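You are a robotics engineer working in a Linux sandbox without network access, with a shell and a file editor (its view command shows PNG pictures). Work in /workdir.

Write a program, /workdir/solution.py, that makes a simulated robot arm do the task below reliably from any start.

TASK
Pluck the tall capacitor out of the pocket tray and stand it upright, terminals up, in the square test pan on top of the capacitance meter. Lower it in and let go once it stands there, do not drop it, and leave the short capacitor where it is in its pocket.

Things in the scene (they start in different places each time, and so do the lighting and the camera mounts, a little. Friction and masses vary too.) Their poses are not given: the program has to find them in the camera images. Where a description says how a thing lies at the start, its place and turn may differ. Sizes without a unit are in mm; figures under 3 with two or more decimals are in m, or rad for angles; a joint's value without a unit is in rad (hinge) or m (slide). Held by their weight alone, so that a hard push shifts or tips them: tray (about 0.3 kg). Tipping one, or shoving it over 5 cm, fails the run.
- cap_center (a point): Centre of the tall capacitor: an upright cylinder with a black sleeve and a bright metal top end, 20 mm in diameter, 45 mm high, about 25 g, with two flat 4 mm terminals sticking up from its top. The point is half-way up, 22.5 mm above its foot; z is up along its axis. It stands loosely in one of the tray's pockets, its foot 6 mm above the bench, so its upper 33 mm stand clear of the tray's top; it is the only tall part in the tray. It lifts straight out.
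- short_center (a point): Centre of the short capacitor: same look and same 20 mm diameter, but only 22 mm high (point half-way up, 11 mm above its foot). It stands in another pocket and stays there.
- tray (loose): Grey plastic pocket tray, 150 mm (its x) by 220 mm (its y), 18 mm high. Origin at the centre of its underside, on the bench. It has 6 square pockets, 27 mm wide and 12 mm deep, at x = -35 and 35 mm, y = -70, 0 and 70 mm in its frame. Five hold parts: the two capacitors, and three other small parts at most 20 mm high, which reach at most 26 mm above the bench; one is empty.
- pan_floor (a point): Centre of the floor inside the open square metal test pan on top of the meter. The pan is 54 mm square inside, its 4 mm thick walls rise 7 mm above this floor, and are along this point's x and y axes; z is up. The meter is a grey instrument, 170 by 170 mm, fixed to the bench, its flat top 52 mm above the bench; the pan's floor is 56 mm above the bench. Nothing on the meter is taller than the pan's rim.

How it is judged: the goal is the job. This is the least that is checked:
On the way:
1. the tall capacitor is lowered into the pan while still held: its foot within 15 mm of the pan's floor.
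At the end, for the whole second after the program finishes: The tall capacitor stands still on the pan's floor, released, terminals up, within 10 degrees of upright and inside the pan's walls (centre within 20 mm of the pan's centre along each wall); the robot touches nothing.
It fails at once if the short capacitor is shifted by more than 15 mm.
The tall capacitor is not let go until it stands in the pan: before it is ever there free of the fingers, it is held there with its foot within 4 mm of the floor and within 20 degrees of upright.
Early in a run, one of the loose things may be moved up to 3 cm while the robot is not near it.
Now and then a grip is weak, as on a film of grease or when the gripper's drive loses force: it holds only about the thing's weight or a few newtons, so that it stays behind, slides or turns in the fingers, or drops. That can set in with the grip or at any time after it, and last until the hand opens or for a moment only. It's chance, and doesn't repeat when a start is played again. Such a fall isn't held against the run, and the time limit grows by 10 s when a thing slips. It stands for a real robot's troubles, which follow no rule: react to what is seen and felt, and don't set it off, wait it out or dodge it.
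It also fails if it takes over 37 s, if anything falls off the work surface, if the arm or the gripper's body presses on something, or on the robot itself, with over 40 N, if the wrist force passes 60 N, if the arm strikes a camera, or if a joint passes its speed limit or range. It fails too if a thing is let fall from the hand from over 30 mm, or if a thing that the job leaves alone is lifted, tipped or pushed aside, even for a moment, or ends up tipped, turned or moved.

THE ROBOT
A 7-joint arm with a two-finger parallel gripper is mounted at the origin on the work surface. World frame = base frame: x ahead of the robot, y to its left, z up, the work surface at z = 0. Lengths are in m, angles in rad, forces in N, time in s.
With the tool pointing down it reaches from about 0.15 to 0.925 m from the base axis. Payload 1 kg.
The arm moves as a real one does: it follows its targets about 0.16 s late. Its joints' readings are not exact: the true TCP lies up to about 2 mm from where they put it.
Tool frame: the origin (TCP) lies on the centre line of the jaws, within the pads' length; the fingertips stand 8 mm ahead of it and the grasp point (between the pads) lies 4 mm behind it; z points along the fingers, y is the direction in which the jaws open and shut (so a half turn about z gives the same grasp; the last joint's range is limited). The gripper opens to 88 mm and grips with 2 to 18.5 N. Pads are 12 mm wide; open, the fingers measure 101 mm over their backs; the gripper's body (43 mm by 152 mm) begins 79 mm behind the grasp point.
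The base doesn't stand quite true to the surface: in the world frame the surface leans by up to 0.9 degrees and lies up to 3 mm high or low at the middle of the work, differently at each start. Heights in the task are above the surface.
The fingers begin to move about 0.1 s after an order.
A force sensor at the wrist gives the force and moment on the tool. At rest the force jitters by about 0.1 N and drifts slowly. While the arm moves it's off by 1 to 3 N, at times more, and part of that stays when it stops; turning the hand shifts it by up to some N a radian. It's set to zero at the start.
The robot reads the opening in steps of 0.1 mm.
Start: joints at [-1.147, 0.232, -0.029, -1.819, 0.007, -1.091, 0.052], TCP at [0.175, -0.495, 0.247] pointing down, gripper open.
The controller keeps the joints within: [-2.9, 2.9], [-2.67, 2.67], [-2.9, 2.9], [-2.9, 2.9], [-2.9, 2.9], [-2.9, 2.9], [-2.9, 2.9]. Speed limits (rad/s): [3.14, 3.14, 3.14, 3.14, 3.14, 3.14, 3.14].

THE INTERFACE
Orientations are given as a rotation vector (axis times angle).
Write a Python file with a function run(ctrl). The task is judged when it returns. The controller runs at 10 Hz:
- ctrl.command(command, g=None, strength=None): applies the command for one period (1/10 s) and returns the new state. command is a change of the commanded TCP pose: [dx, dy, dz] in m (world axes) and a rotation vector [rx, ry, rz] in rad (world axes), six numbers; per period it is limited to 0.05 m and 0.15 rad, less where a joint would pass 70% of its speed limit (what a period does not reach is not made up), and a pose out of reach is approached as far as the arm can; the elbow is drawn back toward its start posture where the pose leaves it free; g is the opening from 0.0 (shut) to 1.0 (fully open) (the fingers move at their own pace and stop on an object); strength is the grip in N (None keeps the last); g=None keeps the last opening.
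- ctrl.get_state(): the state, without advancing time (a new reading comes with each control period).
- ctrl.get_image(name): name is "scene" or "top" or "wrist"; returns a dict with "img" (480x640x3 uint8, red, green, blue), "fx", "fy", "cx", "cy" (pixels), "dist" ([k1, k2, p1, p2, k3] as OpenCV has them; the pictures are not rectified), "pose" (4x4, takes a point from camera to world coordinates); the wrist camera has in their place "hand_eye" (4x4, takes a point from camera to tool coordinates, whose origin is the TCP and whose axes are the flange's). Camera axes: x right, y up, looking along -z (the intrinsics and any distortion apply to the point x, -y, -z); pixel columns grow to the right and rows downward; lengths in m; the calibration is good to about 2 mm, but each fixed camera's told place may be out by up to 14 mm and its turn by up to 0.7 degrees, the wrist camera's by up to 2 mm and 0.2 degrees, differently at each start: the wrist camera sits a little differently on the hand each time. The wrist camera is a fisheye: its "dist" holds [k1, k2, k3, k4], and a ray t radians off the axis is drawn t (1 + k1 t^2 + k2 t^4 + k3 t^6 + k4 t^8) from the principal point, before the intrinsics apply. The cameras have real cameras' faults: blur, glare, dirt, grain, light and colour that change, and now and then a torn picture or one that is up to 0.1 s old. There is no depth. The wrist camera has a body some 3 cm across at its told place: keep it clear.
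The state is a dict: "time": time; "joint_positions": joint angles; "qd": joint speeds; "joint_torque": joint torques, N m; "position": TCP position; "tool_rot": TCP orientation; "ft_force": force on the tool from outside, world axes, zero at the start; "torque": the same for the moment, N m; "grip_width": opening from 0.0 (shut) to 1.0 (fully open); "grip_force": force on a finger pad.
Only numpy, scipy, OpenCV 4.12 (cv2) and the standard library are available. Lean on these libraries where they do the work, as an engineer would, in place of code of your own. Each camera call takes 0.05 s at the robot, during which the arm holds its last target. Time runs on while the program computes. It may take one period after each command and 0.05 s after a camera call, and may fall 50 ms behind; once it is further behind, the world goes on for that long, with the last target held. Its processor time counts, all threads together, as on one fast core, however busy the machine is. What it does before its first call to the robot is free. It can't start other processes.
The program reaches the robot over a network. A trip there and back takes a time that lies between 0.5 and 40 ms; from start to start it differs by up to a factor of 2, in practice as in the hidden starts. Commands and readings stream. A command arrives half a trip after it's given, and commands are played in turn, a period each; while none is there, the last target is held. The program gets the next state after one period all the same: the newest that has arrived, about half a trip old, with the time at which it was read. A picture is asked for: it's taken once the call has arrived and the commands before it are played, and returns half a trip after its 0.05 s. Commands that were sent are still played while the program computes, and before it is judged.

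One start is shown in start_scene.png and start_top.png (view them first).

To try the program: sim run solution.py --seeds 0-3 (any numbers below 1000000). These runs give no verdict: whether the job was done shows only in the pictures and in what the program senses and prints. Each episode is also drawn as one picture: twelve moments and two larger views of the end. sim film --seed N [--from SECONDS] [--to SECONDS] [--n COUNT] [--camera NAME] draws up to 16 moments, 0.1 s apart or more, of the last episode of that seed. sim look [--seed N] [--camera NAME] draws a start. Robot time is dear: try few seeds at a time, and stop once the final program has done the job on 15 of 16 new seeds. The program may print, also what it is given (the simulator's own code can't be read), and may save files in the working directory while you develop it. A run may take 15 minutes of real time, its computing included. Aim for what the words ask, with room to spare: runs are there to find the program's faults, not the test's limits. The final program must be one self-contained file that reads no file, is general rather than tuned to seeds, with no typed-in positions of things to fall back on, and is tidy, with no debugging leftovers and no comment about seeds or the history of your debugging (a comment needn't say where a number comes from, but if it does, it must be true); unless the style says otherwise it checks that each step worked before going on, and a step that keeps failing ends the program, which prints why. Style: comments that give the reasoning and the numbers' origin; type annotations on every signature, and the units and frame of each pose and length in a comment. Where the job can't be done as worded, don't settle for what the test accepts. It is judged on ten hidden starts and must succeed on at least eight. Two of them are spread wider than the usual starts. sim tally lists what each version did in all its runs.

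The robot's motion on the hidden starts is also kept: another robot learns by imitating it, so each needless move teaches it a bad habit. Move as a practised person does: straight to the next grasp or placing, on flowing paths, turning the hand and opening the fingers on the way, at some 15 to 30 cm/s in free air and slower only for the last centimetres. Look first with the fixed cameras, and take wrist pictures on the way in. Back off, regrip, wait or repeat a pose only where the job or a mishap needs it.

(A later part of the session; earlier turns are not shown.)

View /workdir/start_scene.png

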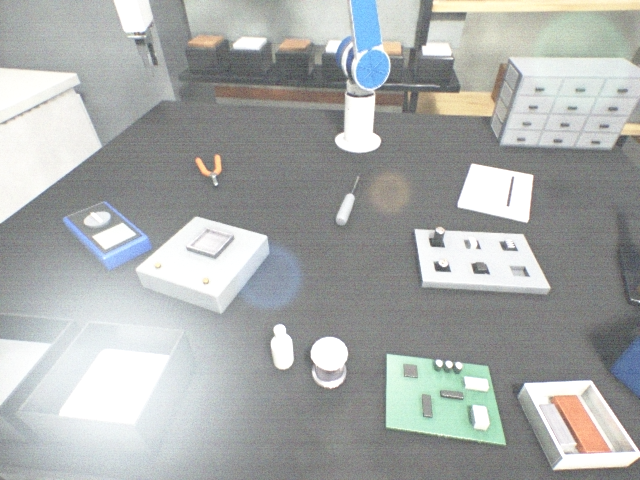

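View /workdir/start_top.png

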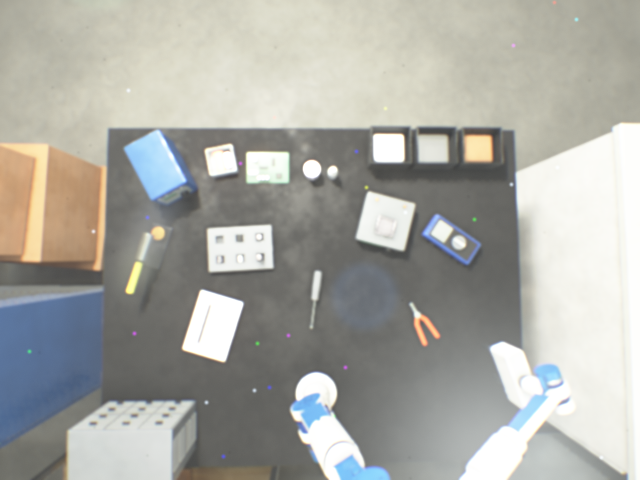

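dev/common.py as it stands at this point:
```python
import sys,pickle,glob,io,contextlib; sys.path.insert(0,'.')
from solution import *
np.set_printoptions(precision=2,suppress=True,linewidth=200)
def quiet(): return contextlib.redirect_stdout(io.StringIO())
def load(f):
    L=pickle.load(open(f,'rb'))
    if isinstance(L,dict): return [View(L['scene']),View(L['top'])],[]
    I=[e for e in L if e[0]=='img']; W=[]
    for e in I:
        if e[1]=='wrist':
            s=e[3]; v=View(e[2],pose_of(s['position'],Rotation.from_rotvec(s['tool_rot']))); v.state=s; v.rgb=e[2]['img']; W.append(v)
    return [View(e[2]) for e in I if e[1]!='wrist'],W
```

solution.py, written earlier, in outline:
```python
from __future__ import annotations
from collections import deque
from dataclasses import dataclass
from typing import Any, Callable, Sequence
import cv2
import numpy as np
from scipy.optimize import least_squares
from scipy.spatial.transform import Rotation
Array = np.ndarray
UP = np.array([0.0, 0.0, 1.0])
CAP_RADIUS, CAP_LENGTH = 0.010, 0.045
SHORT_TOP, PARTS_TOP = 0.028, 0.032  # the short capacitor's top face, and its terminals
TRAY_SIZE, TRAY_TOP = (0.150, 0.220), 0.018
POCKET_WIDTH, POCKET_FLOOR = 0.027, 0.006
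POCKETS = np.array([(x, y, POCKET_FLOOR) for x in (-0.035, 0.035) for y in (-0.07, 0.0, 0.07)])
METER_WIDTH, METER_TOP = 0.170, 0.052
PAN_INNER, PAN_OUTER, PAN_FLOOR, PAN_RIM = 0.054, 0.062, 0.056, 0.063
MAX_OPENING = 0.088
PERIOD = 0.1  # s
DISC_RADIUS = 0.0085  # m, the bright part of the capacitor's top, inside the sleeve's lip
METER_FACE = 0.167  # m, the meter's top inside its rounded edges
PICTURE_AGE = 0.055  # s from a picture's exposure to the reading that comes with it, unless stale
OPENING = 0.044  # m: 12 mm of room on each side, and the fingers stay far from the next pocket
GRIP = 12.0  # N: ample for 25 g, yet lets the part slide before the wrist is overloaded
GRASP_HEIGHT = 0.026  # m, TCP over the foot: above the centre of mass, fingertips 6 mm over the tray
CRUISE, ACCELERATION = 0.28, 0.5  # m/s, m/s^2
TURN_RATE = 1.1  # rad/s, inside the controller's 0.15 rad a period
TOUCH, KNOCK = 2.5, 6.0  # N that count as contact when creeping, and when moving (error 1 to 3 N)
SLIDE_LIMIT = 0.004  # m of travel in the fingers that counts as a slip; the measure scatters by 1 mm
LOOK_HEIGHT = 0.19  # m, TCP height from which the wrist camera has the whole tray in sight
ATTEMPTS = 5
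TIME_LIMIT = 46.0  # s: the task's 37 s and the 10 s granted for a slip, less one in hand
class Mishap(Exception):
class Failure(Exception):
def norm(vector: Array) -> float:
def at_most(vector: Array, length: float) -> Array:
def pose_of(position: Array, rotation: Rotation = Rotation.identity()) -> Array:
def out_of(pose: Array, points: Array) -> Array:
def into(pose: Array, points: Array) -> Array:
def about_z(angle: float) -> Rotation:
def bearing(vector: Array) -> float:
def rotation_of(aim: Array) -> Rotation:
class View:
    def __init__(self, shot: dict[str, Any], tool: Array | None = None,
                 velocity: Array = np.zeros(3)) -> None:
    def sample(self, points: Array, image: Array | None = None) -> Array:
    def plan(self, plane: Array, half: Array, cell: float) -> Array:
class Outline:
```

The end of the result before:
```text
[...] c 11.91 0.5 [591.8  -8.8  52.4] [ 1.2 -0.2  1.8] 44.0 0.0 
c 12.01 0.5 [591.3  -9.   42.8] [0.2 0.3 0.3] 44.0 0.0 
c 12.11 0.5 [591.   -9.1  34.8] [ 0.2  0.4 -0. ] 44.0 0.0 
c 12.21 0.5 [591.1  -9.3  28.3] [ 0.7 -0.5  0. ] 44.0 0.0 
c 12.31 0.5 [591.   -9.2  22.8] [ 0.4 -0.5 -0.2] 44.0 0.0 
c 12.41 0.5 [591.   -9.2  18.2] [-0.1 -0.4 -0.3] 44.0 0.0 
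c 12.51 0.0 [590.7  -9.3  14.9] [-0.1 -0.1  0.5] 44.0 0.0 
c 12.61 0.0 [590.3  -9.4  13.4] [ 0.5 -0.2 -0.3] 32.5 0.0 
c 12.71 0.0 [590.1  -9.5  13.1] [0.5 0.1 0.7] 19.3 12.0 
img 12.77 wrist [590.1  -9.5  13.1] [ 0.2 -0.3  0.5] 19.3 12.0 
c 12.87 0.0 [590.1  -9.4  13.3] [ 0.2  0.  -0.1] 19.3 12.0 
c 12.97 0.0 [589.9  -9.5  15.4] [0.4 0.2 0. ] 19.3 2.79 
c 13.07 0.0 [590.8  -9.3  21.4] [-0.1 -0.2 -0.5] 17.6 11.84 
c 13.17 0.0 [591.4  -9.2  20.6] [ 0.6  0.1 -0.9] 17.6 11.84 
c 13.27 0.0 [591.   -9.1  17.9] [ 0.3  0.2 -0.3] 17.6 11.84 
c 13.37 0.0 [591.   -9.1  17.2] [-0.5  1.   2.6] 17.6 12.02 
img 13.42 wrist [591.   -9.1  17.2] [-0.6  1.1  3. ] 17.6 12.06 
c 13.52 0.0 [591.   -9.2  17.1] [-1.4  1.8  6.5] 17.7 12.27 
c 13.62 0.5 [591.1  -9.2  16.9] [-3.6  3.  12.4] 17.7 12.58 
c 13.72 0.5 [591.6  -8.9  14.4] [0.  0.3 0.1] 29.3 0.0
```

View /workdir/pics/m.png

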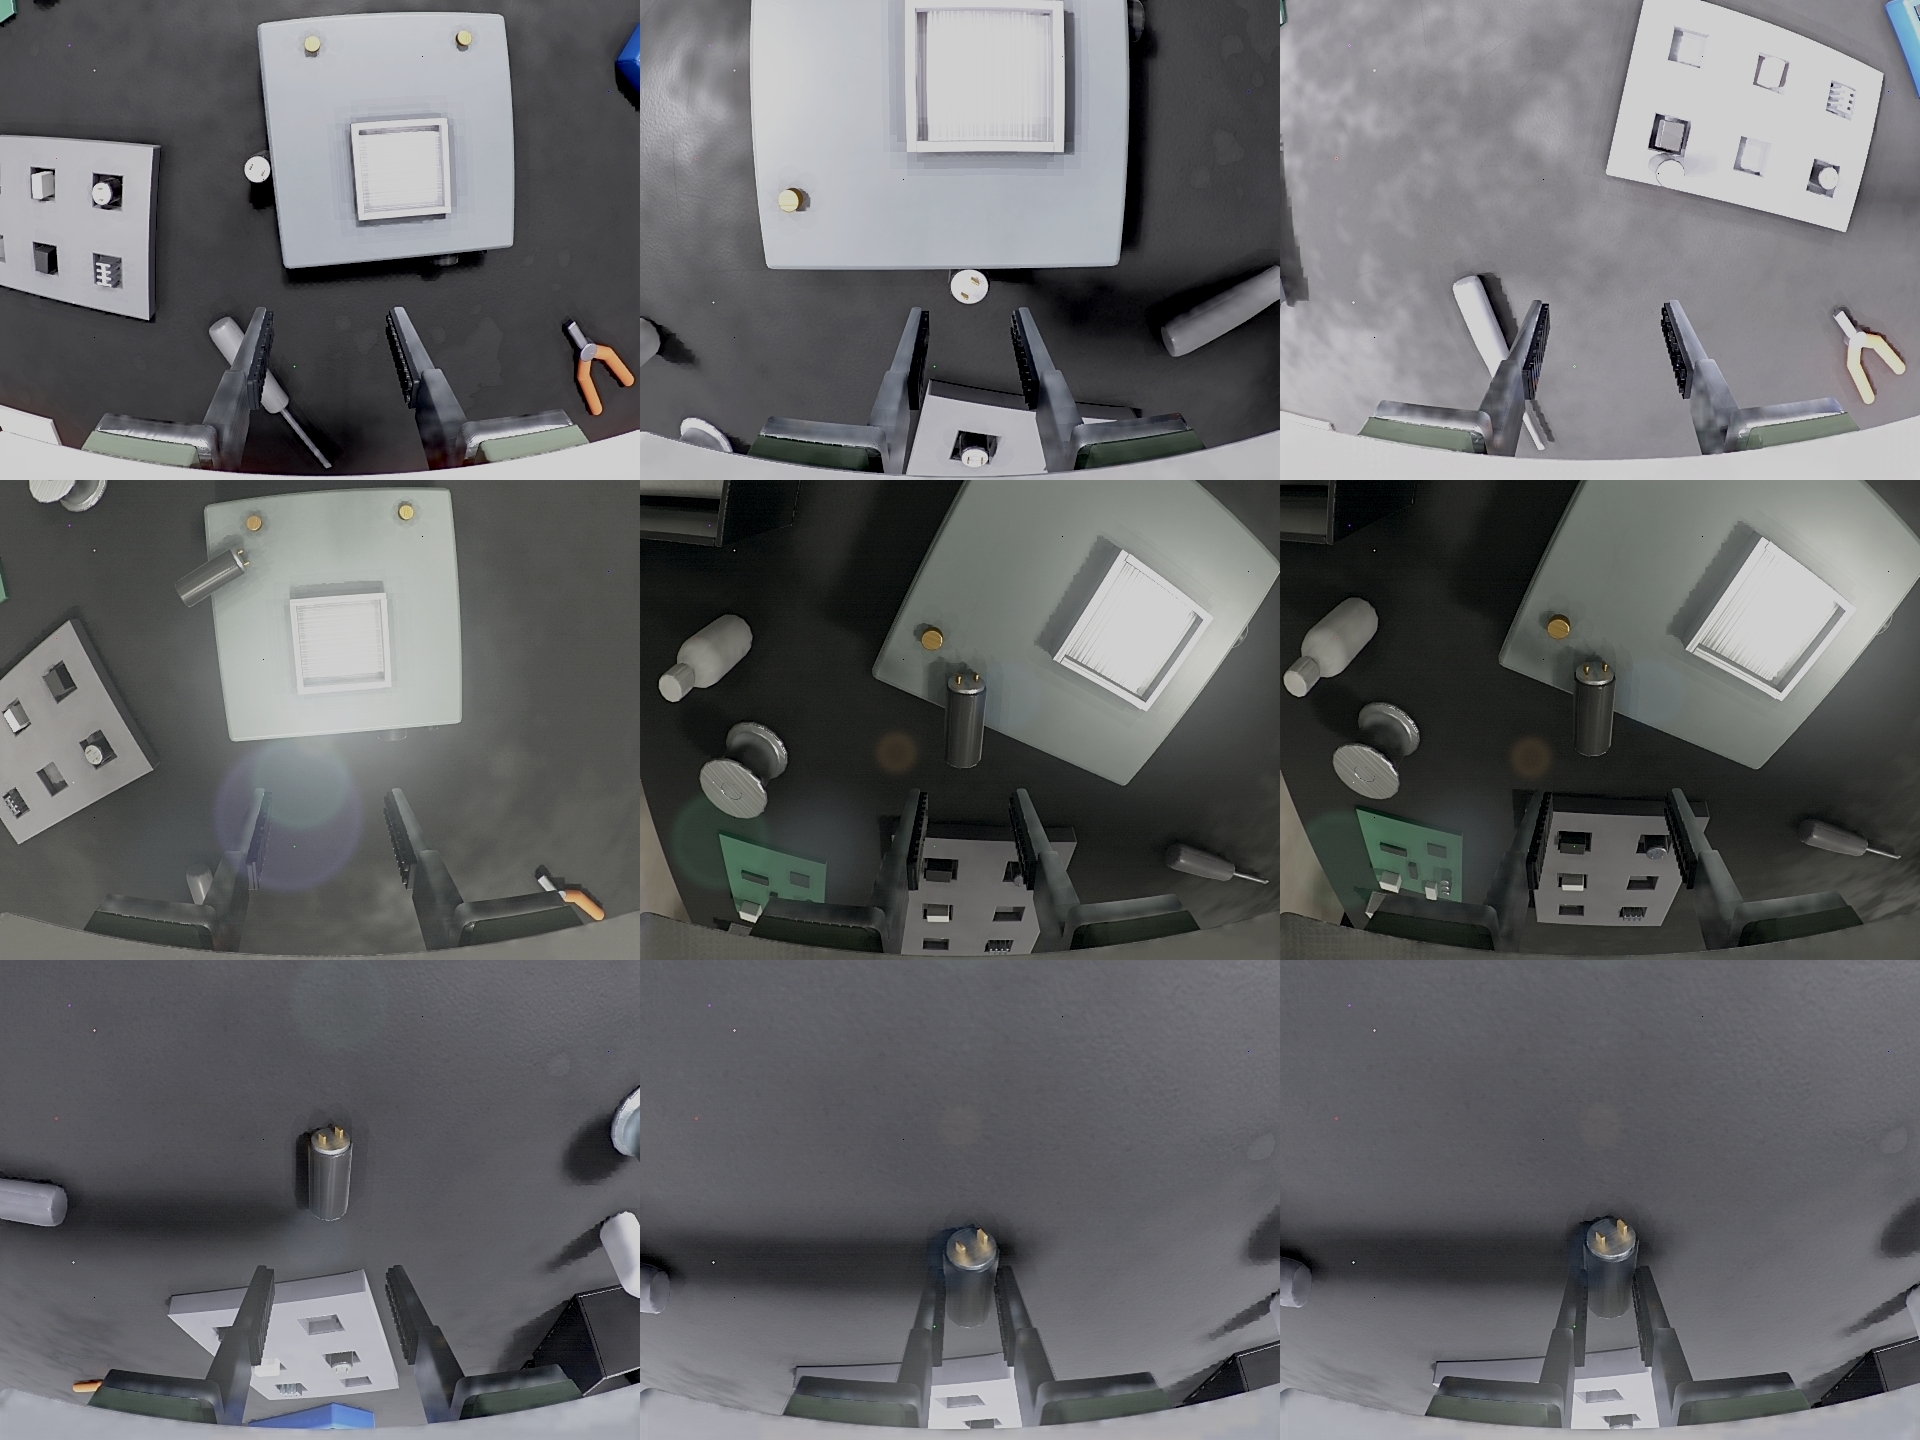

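```bash
cd /workdir; cat > dev/t7.py <<'E'
from common import *
import solution as S
class Fake:
    def __init__(s,e): s.e=e; s.st=e[3]
    def get_state(s): return s.st
    def get_image(s,n): s.st=s.e[4]; return s.e[2]
def views(f):
    L=pickle.load(open(f,'rb'));I=[e for e in L if e[0]=='img'];W=[]
    for e in I:
        if e[1]=='wrist': v=Arm(Fake(e)).look(); v.state=e[4]; W.append(v)
    return [View(e[2]) for e in I[:2]],W
if __name__=='__main__':
  R={}
  for f in sorted(glob.glob('data/r_*.pkl')):
    F,W=views(f); k=[i for i,v in enumerate(W) if v.state['grip_width']<.3]
    if not k or k[0]>6: continue
    with quiet(): sc=Scene(*F)
    p=POCKETS[sc.pocket]; h=W[k[0]]; out=[]
    for prior in (.01,.003):
        tops=[]
        for v in W[:k[0]]:
            rough,s=match(v,TRAY,sc.tray,.072,.004,np.radians(np.arange(-15,16,3)))
            t,sh=fit(v,TRAY,rough,(.006,.003,.002),7,lambda q:q[:2,2]/prior)
            top,s2=match_top(v,t@pose_of(p+CAP_LENGTH*UP),.0045)
            if s>.5 and sh>.4 and s2>.78: tops.append((top[:3,3],v))
        for iso in (0,.02):
            P=np.eye(3)*.05**2;x=out_of(sc.tray,p+CAP_LENGTH*UP)
            for q,v in tops:
                d=.05*v.velocity;a=.001+iso*norm(v.velocity[:2]);N=np.diag([a,a,.002])**2+np.outer(d,d);G=P@np.linalg.inv(P+N);x=x+G@(q-x);P=(np.eye(3)-G)@P
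            m,s=match_top(h,pose_of(x),.008); e=(m[:3,3]-x)@h.tool[:3,:3]*1e3; R.setdefault((prior,iso),[]).append(e[:2]); out.append(e[:2].round(1))
    print(f[-10:],*out,round(np.sqrt(np.linalg.eigvalsh(P[:2,:2])[-1])*1e3,1))
  for k,v in R.items(): print(k,np.mean(v,0),np.std(v,0),np.abs(v).max(0))
E
python3 dev/t7.py
```

```text
722361.pkl [1.5 1. ] [1.3 0.6] [1.5 1. ] [1.3 0.6] 1.3
539423.pkl [2.3 1.8] [1.6 1.5] [2.3 1.8] [1.6 1.5] 1.0
579046.pkl [1.5 1.7] [0.1 1.1] [1.7 1.2] [0.1 1.1] 1.2
165475.pkl [1.  2.3] [-0.5  2. ] [1.  2.3] [-0.5  2. ] 1.3
683735.pkl [ 0.8 -0.8] [ 0.8 -0.8] [ 1.3 -0.6] [ 1.3 -0.6] 1.1
590353.pkl [1.3 0.5] [1.3 0.5] [1.5 1. ] [1.3 0.5] 1.1
190097.pkl [2.3 2.8] [1.7 2.3] [2.3 2.8] [1.7 1.8] 1.2
356529.pkl [0.2 1.1] [0.2 1.1] [0.2 1.1] [0.2 1.1] 1.1
596534.pkl [1.4 1.8] [1.9 1.7] [0.9 1.9] [1.4 1.8] 2.0
903068.pkl [-0.4  1.4] [-0.4  1.4] [-0.4  1.4] [-0.4  1.4] 1.6
819687.pkl [ 2.5 -0. ] [ 1.1 -0.3] [ 2.5 -0. ] [ 1.1 -0.3] 1.7
301841.pkl [1.3 0.5] [0.9 0.7] [1.8 0.3] [0.9 0.7] 2.2
135163.pkl [-0.6  1. ] [-1.1  0.9] [-0.6  1. ] [-1.1  0.9] 2.3
664409.pkl [2.  1.6] [2.  1.6] [1.6 1.9] [2.3 2. ] 1.8
229045.pkl [1.5 2. ] [1.5 2. ] [1.3 1.6] [1.3 1.6] 1.4
080118.pkl [ 1.4 -0.4] [ 1.4 -0.4] [ 1.8 -0.1] [1.1 0.1] 2.3
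629652.pkl [0.8 2.4] [0.8 2.4] [0.9 1.9] [0.9 1.9] 1.4
221640.pkl [0.9 0.7] [0.4 0.6] [0.9 0.7] [0.4 0.6] 1.6
445091.pkl [-0.   1.6] [-0.   1.6] [-0.   1.6] [-0.   1.6] 1.3
484479.pkl [0.6 1.7] [0.1 1.6] [0.6 1.7] [0.1 1.6] 1.2
212376.pkl [1.1 0.2] [1.5 0.5] [1.1 0.2] [1.5 0.5] 1.6
802061.pkl [ 0.2 -0.7] [ 0.2 -0.7] [ 0.2 -0.7] [-0.2 -0.4] 2.0
648958.pkl [2.  0.6] [ 1.8 -0.1] [ 2.9 -0.1] [ 2.5 -0.3] 1.7
796549.pkl [-0.2  1.8] [-0.2  1.8] [-0.7  2. ] [-0.2  1.8] 1.5
441333.pkl [1.2 2.5] [1.2 2.5] [0.8 2.4] [0.8 2.4] 1.4
144098.pkl [0.9 0.7] [0.4 0.6] [0.9 0.7] [0.9 0.7] 1.6
941051.pkl [0.9 1.3] [0.3 1. ] [0.9 1.3] [0.3 1. ] 1.2
(0.01, 0) [1.05 1.15] [0.8  0.94] [2.55 2.78]
(0.01, 0.02) [0.75 1.03] [0.81 0.91] [2.   2.54]
(0.003, 0) [1.08 1.12] [0.9 0.9] [2.92 2.78]
(0.003, 0.02) [0.76 1.01] [0.86 0.82] [2.48 2.38]
```

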